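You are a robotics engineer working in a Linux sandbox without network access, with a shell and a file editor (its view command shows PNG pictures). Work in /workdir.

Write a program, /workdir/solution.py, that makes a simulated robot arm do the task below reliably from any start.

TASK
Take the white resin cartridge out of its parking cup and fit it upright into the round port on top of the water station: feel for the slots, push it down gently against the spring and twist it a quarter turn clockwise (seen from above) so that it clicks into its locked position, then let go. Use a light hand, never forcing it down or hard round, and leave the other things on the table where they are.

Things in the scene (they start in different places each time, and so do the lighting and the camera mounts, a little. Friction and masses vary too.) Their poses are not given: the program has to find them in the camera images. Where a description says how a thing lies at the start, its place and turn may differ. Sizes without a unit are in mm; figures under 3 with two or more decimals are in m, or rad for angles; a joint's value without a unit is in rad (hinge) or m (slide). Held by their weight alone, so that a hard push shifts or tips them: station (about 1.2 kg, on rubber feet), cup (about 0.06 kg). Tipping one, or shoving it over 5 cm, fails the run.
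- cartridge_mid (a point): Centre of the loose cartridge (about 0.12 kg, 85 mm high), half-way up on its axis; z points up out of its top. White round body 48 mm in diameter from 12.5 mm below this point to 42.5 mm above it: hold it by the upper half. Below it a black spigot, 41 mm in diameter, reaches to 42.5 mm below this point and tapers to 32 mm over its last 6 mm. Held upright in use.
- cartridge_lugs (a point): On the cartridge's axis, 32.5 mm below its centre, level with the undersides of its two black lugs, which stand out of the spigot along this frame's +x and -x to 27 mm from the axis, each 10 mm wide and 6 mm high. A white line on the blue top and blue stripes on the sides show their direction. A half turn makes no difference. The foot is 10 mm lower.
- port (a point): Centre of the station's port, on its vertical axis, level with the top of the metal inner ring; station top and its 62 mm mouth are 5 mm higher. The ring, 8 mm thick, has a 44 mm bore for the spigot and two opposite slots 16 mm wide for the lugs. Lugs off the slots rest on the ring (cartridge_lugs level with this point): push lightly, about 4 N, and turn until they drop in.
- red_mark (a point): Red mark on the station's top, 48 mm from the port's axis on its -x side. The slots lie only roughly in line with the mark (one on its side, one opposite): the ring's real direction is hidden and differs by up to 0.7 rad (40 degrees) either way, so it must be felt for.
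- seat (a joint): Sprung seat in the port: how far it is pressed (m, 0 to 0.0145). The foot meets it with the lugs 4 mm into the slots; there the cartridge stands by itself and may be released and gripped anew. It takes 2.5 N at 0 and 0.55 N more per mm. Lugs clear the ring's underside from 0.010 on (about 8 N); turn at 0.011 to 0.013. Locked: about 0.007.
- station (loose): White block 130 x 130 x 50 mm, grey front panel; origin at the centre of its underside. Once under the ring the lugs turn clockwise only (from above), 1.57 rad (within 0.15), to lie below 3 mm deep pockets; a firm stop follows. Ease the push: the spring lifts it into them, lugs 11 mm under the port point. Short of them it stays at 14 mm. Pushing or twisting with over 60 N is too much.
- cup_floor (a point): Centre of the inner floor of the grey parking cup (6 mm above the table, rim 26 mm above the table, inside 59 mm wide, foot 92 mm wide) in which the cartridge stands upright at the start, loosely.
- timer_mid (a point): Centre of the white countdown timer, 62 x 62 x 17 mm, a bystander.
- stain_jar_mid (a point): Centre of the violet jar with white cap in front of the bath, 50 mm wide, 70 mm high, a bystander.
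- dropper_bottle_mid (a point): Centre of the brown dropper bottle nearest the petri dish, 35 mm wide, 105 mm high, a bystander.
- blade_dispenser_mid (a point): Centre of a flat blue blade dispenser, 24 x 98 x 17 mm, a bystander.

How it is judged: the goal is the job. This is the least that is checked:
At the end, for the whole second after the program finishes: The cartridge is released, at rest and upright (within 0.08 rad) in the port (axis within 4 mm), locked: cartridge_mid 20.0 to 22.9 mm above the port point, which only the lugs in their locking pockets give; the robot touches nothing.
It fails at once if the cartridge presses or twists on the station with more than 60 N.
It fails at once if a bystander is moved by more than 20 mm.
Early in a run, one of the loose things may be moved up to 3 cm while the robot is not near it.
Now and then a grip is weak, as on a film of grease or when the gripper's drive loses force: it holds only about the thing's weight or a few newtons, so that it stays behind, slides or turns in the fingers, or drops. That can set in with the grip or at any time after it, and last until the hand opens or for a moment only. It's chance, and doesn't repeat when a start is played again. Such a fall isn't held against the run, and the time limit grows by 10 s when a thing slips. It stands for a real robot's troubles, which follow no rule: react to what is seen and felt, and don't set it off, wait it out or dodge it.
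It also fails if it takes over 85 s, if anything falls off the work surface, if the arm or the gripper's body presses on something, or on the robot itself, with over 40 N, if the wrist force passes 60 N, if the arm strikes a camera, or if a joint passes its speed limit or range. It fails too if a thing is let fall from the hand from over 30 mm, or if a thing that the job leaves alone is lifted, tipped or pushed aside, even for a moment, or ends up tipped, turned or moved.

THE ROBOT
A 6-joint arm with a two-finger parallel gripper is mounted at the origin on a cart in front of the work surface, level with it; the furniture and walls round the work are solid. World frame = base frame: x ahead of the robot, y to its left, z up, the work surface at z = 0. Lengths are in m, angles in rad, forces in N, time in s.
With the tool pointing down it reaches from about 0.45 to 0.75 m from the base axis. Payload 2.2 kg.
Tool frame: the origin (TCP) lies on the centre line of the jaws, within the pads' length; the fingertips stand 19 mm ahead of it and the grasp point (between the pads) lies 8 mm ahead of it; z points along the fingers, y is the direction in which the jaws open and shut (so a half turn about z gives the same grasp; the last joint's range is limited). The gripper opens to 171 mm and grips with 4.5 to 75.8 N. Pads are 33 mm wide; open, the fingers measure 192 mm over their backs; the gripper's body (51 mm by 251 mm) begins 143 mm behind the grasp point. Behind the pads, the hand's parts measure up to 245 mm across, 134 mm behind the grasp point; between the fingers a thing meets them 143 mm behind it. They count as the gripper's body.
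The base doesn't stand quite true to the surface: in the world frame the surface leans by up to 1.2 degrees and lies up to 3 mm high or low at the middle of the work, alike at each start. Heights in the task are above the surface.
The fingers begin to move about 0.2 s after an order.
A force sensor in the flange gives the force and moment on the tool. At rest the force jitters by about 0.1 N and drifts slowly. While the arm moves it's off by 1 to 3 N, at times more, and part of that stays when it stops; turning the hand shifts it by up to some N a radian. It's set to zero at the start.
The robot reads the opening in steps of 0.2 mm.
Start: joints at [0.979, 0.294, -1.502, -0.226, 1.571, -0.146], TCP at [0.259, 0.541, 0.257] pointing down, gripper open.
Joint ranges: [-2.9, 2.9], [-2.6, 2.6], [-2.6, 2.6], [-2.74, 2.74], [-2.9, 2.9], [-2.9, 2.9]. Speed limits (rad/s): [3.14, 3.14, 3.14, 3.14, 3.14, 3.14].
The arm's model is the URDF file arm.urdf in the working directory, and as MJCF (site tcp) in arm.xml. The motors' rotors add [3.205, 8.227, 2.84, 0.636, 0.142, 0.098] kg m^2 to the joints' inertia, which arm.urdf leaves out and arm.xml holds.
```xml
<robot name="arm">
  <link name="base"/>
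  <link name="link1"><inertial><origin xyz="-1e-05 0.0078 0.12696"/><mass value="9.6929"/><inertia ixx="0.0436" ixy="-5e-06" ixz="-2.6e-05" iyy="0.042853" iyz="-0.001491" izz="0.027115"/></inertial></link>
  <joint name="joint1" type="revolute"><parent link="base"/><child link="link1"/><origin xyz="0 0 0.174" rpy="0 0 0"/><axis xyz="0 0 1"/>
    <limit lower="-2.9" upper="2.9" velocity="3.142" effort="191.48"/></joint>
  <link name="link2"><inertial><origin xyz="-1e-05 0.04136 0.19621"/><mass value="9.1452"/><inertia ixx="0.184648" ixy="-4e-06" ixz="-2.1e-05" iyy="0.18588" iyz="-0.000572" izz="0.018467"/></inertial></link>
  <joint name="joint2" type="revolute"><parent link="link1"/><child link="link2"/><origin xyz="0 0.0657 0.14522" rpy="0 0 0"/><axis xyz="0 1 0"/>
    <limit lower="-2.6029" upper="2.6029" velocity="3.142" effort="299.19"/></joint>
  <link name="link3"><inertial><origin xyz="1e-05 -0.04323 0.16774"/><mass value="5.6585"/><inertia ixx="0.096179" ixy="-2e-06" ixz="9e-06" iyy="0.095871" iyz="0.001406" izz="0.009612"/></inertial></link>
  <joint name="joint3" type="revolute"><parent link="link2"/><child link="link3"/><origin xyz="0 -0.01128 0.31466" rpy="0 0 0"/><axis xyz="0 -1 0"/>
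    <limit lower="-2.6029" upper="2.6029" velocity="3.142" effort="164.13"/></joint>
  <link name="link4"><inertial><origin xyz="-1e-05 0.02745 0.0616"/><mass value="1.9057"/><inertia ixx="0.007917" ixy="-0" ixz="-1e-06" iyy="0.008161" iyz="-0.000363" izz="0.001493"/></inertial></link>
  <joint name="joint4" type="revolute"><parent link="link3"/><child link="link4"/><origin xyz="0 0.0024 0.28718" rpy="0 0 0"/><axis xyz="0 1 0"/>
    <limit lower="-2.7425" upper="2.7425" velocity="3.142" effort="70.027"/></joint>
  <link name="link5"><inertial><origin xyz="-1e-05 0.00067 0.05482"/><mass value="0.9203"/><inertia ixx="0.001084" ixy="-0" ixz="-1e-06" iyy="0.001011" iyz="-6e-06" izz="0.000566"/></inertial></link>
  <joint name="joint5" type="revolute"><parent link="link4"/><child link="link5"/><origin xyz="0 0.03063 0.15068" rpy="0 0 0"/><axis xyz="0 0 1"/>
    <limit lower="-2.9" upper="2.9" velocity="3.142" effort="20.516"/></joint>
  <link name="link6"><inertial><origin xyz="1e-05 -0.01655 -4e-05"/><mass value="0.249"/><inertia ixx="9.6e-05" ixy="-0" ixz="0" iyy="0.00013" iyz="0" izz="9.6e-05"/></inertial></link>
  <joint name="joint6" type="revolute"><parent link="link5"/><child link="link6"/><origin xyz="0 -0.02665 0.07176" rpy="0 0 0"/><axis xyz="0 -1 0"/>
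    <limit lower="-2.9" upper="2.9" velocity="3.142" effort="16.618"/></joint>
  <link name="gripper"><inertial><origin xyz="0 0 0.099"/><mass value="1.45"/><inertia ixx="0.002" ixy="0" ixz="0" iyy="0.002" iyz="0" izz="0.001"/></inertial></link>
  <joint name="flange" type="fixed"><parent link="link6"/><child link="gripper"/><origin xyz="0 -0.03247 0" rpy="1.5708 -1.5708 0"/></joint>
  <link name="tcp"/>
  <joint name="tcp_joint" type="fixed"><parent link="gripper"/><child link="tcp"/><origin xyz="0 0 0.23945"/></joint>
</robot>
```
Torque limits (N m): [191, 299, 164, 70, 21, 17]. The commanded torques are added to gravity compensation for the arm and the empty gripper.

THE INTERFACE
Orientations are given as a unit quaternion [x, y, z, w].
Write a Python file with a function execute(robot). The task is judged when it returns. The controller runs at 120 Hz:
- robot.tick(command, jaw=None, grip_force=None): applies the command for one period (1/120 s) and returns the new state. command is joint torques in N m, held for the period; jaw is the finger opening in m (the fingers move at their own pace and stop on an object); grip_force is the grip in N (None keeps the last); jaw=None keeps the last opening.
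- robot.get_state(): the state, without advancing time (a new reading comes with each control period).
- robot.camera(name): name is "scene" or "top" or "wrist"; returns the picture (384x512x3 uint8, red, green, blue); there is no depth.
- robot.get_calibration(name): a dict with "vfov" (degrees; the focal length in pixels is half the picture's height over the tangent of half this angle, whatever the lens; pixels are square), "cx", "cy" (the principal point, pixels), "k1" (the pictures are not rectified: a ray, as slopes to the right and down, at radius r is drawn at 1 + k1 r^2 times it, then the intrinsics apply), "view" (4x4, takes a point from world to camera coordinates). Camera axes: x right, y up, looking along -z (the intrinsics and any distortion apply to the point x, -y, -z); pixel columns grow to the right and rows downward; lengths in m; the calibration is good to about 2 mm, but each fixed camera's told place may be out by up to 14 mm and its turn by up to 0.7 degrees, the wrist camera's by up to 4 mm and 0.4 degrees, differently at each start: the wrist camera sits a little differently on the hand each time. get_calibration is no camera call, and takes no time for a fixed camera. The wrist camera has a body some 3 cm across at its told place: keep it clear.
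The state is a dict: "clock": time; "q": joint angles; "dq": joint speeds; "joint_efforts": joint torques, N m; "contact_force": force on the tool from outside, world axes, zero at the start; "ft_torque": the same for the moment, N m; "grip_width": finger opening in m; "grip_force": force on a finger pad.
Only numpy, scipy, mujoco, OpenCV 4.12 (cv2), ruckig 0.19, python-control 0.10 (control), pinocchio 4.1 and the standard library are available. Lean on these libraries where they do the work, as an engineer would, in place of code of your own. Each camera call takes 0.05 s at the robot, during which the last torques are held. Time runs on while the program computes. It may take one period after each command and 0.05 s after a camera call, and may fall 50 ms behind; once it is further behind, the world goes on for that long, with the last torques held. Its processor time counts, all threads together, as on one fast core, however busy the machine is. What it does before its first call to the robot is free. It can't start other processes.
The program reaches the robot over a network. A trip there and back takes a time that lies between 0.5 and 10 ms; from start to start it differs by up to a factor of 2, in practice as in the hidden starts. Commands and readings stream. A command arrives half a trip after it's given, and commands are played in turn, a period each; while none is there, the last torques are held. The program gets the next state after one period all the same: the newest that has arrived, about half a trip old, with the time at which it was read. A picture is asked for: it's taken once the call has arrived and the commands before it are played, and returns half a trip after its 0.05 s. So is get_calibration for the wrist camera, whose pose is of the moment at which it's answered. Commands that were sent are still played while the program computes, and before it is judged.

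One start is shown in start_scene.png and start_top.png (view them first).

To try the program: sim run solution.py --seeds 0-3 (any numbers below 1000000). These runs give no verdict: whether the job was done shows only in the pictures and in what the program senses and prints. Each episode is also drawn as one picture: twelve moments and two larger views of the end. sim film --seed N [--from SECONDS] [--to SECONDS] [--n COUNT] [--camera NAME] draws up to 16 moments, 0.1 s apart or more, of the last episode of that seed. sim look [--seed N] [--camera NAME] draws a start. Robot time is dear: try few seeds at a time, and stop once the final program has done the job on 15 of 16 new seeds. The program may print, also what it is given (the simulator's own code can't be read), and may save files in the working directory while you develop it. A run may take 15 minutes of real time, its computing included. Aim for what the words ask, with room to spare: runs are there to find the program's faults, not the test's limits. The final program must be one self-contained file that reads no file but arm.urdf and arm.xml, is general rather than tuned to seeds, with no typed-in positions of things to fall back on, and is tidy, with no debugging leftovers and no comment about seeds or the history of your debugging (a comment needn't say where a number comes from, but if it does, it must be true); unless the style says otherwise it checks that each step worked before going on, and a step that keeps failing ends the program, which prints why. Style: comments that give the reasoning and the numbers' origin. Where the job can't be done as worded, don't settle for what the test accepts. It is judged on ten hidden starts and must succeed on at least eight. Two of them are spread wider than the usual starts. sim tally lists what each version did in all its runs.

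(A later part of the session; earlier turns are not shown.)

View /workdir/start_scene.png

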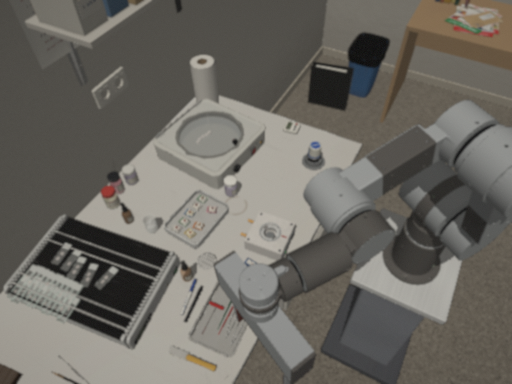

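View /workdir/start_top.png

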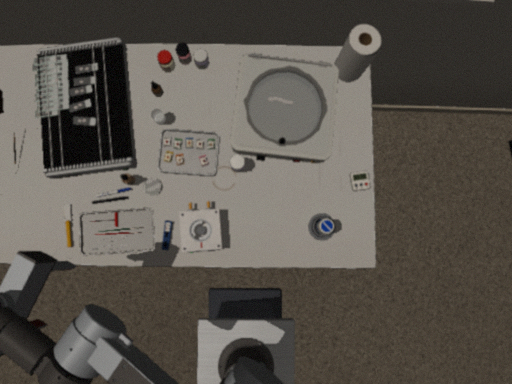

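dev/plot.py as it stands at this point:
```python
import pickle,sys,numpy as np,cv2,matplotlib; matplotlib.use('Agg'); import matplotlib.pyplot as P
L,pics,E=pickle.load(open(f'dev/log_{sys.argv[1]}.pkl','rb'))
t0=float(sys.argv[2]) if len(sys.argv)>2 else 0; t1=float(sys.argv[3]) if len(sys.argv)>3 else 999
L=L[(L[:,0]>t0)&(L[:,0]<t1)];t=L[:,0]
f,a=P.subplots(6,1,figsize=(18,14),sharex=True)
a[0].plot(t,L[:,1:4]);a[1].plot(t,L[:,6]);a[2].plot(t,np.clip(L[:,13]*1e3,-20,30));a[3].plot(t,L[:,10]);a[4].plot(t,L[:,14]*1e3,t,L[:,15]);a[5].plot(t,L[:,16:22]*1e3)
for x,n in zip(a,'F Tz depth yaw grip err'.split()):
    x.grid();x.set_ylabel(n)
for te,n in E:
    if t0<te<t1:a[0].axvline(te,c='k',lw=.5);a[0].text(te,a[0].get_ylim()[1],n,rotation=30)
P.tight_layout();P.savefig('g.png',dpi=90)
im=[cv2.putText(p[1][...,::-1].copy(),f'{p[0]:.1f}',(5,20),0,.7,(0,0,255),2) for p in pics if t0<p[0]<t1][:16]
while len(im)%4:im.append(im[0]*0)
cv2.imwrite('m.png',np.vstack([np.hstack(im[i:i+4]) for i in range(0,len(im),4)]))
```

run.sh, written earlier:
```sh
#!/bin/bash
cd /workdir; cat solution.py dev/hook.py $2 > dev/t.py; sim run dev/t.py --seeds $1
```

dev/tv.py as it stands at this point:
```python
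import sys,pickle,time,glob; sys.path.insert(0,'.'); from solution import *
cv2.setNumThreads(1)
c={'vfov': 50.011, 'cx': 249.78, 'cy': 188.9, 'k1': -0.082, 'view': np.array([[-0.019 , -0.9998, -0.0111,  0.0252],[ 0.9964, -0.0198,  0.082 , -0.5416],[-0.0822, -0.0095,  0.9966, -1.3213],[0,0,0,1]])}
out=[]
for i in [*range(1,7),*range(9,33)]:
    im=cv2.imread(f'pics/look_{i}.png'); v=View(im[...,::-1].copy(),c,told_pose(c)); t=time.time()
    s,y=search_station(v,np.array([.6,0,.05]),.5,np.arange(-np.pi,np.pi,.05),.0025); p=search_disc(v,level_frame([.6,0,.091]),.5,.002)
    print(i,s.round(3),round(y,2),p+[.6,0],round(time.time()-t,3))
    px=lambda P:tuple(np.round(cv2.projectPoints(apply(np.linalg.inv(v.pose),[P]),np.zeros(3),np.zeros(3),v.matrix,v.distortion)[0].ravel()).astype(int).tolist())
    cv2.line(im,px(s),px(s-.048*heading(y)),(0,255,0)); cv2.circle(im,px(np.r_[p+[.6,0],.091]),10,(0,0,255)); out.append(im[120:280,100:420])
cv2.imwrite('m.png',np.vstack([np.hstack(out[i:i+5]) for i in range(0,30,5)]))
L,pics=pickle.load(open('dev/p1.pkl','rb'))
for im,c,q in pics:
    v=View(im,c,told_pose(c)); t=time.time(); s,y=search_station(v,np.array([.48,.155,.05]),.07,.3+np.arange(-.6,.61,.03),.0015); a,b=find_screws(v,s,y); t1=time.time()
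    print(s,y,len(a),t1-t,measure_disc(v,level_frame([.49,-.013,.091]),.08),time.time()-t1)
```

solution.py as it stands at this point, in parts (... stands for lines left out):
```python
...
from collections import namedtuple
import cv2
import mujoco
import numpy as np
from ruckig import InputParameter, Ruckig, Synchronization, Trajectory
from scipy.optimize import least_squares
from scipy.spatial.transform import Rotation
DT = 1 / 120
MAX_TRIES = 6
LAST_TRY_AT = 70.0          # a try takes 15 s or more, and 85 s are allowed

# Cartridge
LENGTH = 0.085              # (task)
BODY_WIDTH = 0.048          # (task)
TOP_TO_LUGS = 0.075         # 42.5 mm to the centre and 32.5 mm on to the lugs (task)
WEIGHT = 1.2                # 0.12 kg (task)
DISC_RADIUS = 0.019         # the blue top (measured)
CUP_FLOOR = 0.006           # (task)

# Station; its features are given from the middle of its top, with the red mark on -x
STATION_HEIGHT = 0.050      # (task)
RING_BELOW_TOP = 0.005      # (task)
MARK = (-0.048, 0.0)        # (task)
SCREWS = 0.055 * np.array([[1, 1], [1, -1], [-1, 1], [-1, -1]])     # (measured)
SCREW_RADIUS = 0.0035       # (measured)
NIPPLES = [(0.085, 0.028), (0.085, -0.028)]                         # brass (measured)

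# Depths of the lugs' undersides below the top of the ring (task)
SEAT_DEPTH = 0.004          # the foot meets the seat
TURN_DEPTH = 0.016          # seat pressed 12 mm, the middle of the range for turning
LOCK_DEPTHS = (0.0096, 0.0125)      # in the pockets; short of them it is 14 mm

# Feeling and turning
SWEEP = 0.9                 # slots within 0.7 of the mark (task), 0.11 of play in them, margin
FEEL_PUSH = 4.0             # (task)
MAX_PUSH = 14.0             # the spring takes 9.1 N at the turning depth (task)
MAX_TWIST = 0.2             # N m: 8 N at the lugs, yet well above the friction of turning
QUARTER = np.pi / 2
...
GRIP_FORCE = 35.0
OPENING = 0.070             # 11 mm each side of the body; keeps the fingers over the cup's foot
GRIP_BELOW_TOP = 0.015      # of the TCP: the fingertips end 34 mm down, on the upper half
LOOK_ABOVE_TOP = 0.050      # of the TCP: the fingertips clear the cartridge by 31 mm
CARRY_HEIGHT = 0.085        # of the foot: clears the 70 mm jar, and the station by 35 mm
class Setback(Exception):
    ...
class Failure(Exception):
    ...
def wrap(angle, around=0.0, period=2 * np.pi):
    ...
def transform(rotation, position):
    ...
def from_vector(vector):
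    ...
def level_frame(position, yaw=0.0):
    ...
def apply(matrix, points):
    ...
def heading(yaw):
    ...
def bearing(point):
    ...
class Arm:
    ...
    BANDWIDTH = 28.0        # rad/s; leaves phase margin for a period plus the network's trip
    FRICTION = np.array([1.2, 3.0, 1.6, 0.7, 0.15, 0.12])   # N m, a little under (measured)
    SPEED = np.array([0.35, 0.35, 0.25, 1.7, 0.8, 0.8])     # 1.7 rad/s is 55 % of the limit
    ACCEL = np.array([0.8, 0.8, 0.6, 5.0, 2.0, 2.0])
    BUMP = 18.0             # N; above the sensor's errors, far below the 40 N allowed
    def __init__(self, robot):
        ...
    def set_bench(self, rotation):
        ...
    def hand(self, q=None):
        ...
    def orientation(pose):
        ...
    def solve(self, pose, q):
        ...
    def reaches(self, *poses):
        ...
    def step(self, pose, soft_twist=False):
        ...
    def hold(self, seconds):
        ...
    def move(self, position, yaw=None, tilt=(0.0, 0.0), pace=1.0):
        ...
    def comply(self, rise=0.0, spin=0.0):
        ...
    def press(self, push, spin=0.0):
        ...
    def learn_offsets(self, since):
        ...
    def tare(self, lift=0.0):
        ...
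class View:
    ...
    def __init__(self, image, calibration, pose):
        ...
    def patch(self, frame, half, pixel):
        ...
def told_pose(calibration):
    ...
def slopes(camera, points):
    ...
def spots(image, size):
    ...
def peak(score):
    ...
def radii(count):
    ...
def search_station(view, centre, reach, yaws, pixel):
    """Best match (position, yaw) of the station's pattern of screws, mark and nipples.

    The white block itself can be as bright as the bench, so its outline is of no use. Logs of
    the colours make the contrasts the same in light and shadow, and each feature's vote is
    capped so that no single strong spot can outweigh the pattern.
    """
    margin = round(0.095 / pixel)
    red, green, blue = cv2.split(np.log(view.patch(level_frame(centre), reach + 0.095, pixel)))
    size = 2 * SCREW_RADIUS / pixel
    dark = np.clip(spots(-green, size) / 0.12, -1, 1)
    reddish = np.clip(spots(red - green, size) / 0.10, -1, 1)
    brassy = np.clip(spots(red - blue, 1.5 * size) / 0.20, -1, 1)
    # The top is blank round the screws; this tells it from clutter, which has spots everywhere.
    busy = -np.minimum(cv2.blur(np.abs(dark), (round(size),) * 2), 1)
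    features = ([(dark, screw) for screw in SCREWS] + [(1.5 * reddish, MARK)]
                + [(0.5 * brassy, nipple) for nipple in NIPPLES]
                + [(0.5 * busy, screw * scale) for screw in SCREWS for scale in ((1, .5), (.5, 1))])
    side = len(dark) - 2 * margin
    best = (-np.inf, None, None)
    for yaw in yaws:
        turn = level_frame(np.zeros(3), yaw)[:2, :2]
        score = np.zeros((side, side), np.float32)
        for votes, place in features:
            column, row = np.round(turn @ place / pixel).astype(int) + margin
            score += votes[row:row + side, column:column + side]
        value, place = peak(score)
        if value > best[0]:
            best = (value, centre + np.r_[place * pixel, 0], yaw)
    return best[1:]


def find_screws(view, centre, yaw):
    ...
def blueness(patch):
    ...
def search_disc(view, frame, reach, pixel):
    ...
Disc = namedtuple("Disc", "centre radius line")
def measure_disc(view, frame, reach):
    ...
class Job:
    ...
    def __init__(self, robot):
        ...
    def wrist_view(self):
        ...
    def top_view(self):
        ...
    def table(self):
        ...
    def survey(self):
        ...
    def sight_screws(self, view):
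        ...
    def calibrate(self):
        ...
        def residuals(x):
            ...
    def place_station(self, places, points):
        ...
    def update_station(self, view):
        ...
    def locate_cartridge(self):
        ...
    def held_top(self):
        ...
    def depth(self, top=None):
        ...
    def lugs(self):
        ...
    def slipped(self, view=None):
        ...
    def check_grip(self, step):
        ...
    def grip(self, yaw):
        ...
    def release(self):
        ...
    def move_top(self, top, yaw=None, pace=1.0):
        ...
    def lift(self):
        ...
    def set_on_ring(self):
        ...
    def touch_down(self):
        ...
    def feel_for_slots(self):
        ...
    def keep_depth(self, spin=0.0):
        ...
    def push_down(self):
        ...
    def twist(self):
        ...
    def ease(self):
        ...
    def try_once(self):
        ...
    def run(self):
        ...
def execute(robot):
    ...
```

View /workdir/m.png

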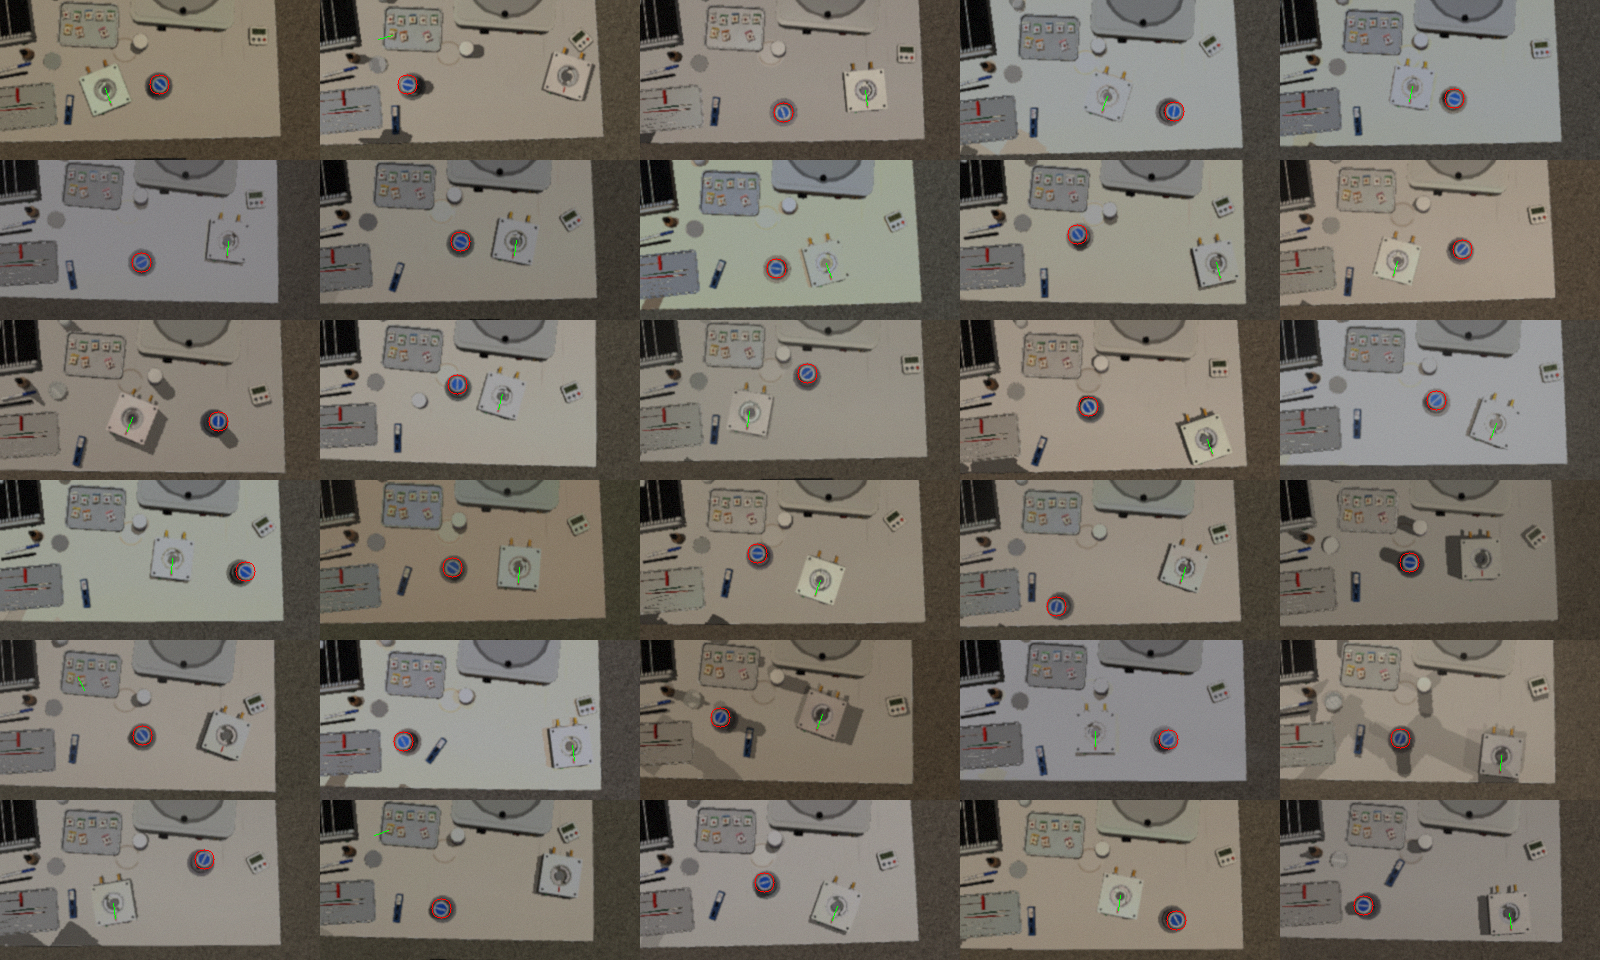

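```bash
cd /workdir; python3 - <<'E'
s=open('solution.py').read()
a=s.index('    dark = np.clip(spots(-green'); b=s.index('    side = len(dark)')
s=s[:a]+'''    dark = spots(-green, size)
    block = np.ones((3, 3))     # a pixel's tolerance for errors of scale and parallax
    screws = cv2.dilate(np.clip(dark / 0.10, 0, 1), block)
    mark = cv2.dilate(np.clip(spots(red - green, size) / 0.10, 0, 1), block)
    brass = cv2.dilate(np.clip(spots(red - blue, 1.5 * size) / 0.20, 0, 1), block, iterations=2)
    seat = np.clip(spots(-green, 4 * size) / 0.15, 0, 1)
    # The top is blank between the screws; this tells it from clutter, which has spots all over.
    busy = -np.minimum(cv2.blur(np.abs(dark), (round(size),) * 2) / 0.06, 1)
    features = ([(screws, screw) for screw in SCREWS] + [(1.5 * mark, MARK), (seat, (0, 0))]
                + [(0.75 * brass, nipple) for nipple in NIPPLES]
                + [(0.4 * busy, screw * part) for screw in SCREWS for part in BLANK])
'''+s[b:]
s=s.replace('''# Depths of the lugs''','''BLANK = [(0.9, 0.5), (0.5, 0.9), (0.7, 0.7)]    # plain places, as shares of a screw's position

# Depths of the lugs''').replace("# brass (measured)\n\nBLANK","# brass (measured)\nBLANK")
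open('solution.py','w').write(s)
E
cat > dev/tv2.py <<'E'
import sys,pickle,time,glob; sys.path.insert(0,'.'); import solution as S; from solution import *
c={'vfov': 50.011, 'cx': 249.78, 'cy': 188.9, 'k1': -0.082, 'view': np.array([[-0.019 , -0.9998, -0.0111,  0.0252],[ 0.9964, -0.0198,  0.082 , -0.5416],[-0.0822, -0.0095,  0.9966, -1.3213],[0,0,0,1]])}
pk=S.peak
def p2(s):
    global M; M=s.copy() if M is None else np.maximum(M,s); return pk(s)
S.peak=p2
for i in [*range(1,7),*range(9,33)]:
    im=cv2.imread(f'pics/look_{i}.png'); v=View(im[...,::-1].copy(),c,told_pose(c)); M=None
    s,y=search_station(v,np.array([.6,0,.05]),.5,np.arange(-np.pi,np.pi,.05),.0025)
    _,a,_,l=cv2.minMaxLoc(M); cv2.circle(M,l,8,0,-1); print(i,s.round(3),round(y,2),round(a,2),M.max().round(2))
E
python3 dev/tv2.py; python3 dev/tv.py | tail -6
```

```text
1 [0.478 0.16  0.05 ] 0.36 7.16 4.79
2 [ 0.512 -0.298  0.05 ] -0.34 6.91 4.89
3 [ 0.467 -0.228  0.05 ] 0.06 7.39 4.27
4 [0.455 0.028 0.05 ] -0.34 7.63 4.57
5 [0.485 0.07  0.05 ] -0.14 7.38 4.64
6 [ 0.5   -0.238  0.05 ] -0.14 7.3 4.48
9 [ 0.5   -0.132  0.05 ] -0.24 7.26 4.71
10 [ 0.432 -0.103  0.05 ] 0.26 7.48 4.52
11 [ 0.428 -0.325  0.05 ] 0.21 7.31 4.43
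12 [0.442 0.12  0.05 ] -0.34 7.09 4.3
13 [0.45  0.075 0.05 ] -0.39 7.37 4.51
14 [ 0.52 -0.09  0.05] -0.34 7.25 4.41
15 [0.47  0.145 0.05 ] -0.14 7.3 4.19
16 [ 0.375 -0.29   0.05 ] 0.26 7.32 4.29
17 [ 0.428 -0.195  0.05 ] -0.34 7.48 4.56
18 [ 0.512 -0.06   0.05 ] -0.14 7.29 4.93
19 [ 0.482 -0.143  0.05 ] -0.14 7.26 4.65
20 [ 0.44 -0.08  0.05] -0.39 7.18 4.32
21 [ 0.478 -0.228  0.05 ] -0.34 7.19 4.98
22 [ 0.507 -0.15   0.05 ] 0.06 7.11 4.63
23 [ 0.452 -0.23   0.05 ] -0.34 7.04 4.59
24 [ 0.418 -0.31   0.05 ] 0.11 7.38 4.45
25 [ 0.522 -0.085  0.05 ] -0.34 7.06 4.47
26 [0.47  0.062 0.05 ] -0.04 7.65 4.57
27 [ 0.385 -0.212  0.05 ] -0.14 7.09 4.55
28 [0.432 0.138 0.05 ] 0.11 7.34 4.16
29 [ 0.515 -0.278  0.05 ] -0.19 6.87 4.97
30 [ 0.42  -0.132  0.05 ] -0.39 7.4 4.25
31 [ 0.455 -0.018  0.05 ] -0.19 7.27 4.41
32 [ 0.395 -0.24   0.05 ] 0.06 7.31 4.35
[0.4845 0.146  0.05  ] 0.33000000000000057 3 0.019963979721069336 Disc(centre=array([ 0.00662923, -0.01597029]), radius=np.float64(0.018085199571828803), line=np.float64(0.8370798393753419)) 0.013700485229492188
[0.486  0.1445 0.05  ] 0.30000000000000054 2 0.01792144775390625 None 0.001062154769897461
[0.486 0.143 0.05 ] 0.3600000000000006 3 0.018085956573486328 None 0.0012965202331542969
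[0.489 0.146 0.05 ] 0.33000000000000057 3 0.01763010025024414 None 0.0011107921600341797
[0.507  0.1355 0.05  ] 0.33000000000000057 3 0.017492055892944336 Disc(centre=array([ 0.00645845, -0.0160793 ]), radius=np.float64(0.017947014222228972), line=np.float64(0.8390796084396978)) 0.004688262939453125
[0.51   0.1325 0.05  ] 0.3600000000000006 2 0.019013166427612305 Disc(centre=array([ 0.00531669, -0.02012814]), radius=np.float64(0.01799979806510303), line=np.float64(0.8338308117643058)) 0.005167722702026367
```

```bash
cd /workdir; sed -i 's/^DISC_RADIUS = 0.019 /DISC_RADIUS = 0.0185/' solution.py; dev/run.sh 2
```

```text
seed 2: ran (57.0 s, 0.23 s of it while the program computed)
  peaks (forces smoothed over 0.04 s; joint_speed as a share of its limit): {'wrist_N': 15.68, 'joint_speed': 0.55}
  printed:
        0.0 survey st [ 0.5375 -0.31    0.05  ] mark -0.342 top [0.522 0.212 0.091] lean [0. 0.] mount [ 0.0836 -0.0075 -0.2193]
        0.1 calibrate st [ 0.5423 -0.3012  0.0486] mark -0.330 top [0.522 0.212 0.091] lean [-0.0014 -0.0109] mount [ 0.0856 -0.0077 -0.2193]
        6.8 locate_cartridge top [0.5103 0.2069 0.0896] h 91.0 off [-32.027  508.1052] line 1.33
       10.5 grip depth 28.97 lug-mark 1.656 off [-31.8994 508.1229] w [ 0.05 -0.01  1.11 -0.   -0.   -0.  ]
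    the cartridge slid -1.6 mm and turned -0.08 rad in the fingers
    setback at 22.0 s: the grip slipped on the way to the port
       22.0 ease depth -0.11 lug-mark 0.822 off [-0.4412  0.3777] w [ 0.26 -0.07 -0.02  0.    0.   -0.  ]
       23.7 locate_cartridge top [ 0.5422 -0.3008  0.1192] h 120.6 off [0.0531 0.522 ] line 0.49
       25.5 grip depth -0.60 lug-mark 0.826 off [0.0891 0.5271] w [-0.07  0.42  1.45  0.06  0.05 -0.  ]
       28.9 feel_for_slots depth 1.30 lug-mark 0.804 off [0.0356 0.5483] w [ 0.3   0.23  1.36 -0.04 -0.07 -0.  ]
    setback at 32.5 s: the cartridge does not go down under a light push
       32.5 ease depth 1.17 lug-mark 0.804 off [-0.5494  1.003 ] w [-0.07  0.24 -0.56 -0.03 -0.01  0.  ]
       34.2 locate_cartridge top [ 0.5423 -0.3007  0.1189] h 119.8 off [0.1389 0.757 ] line 0.45
       36.0 grip depth 0.21 lug-mark 0.783 off [0.1885 0.7082] w [-0.04  0.18  1.41  0.01  0.    0.  ]
       39.8 feel_for_slots depth 1.21 lug-mark -0.026 off [-0.1257  0.6714] w [ 0.1   0.05  0.16 -0.01 -0.01  0.01]
       43.4 push_down depth 15.58 lug-mark -0.026 off [0.1901 0.4498] w [-0.05 -0.32  8.8  -0.26  0.02  0.  ]
       44.9 twist depth 16.17 lug-mark -1.808 off [0.0096 0.8412] w [ 0.33  0.17  9.24 -0.1  -0.06 -0.01]
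       51.6 ease depth 10.89 lug-mark -1.808 off [0.0103 0.8717] w [ 1.35 -0.3   0.59 -0.36 -0.37  0.01]
       53.7 locate_cartridge top [ 0.5424 -0.3007  0.1082] h 109.3 off [0.1473 0.5798] line 1.00
    locked: turned 1.78 rad, lugs 10.7 mm deep
    log 944c2 maxF 16.2 maxTz 0.2 discs [(np.float64(9.0), -11.62, -5.5, 17.97, 1.327), (np.float64(10.4), 0.37, 0.38, 17.69, 1.326), (np.float64(14.1), 0.13, 0.02, 17.97, 1.326), (np.float64(14.9), -0.02, 0.07, 17.92, -0.0), (np.float64(18.5), -0.02, 0.11, 17.92, -0.0), (np.float64(22.0), 0.48, 0.46, 17.82, -0.078), (np.float64(24.0), 0.25, -0.1, 17.69, 0.493), (np.float64(25.4), -0.14, 0.15, 17.78, 0.494), (np.float64(28.5), 0.04, 0.01, 17.92, 0.497), (np.float64(29.5), -0.37, -0.02, 18.06, -0.02), (np.float64(34.5), 0.33, -0.55, 17.78, 0.454), (np.float64(36.0), 0.18, 0.38, 18.02, 0.454), (np.float64(39.4), 0.05, -0.05, 17.96, 0.453), (np.float64(43.3), 0.0, 0.0, 17.96, -0.001), (np.float64(44.9), -0.02, 0.0, 17.97, -0.001), (np.float64(51.5), -0.09, -0.04, 18.27, 0.001), (np.float64(54.0), 0.27, -0.05, 18.09, 1.007), (np.float64(55.4), -0.09, 0.04, 17.81, 1.004)]
seed 2 drawn, picture: /workdir/pics/film_4_2.png
1 run
```

```bash
cd /workdir; python3 dev/plot.py 944c2 12
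```

View /workdir/g.png

View /workdir/m.png

View /workdir/pics/film_4_2.png

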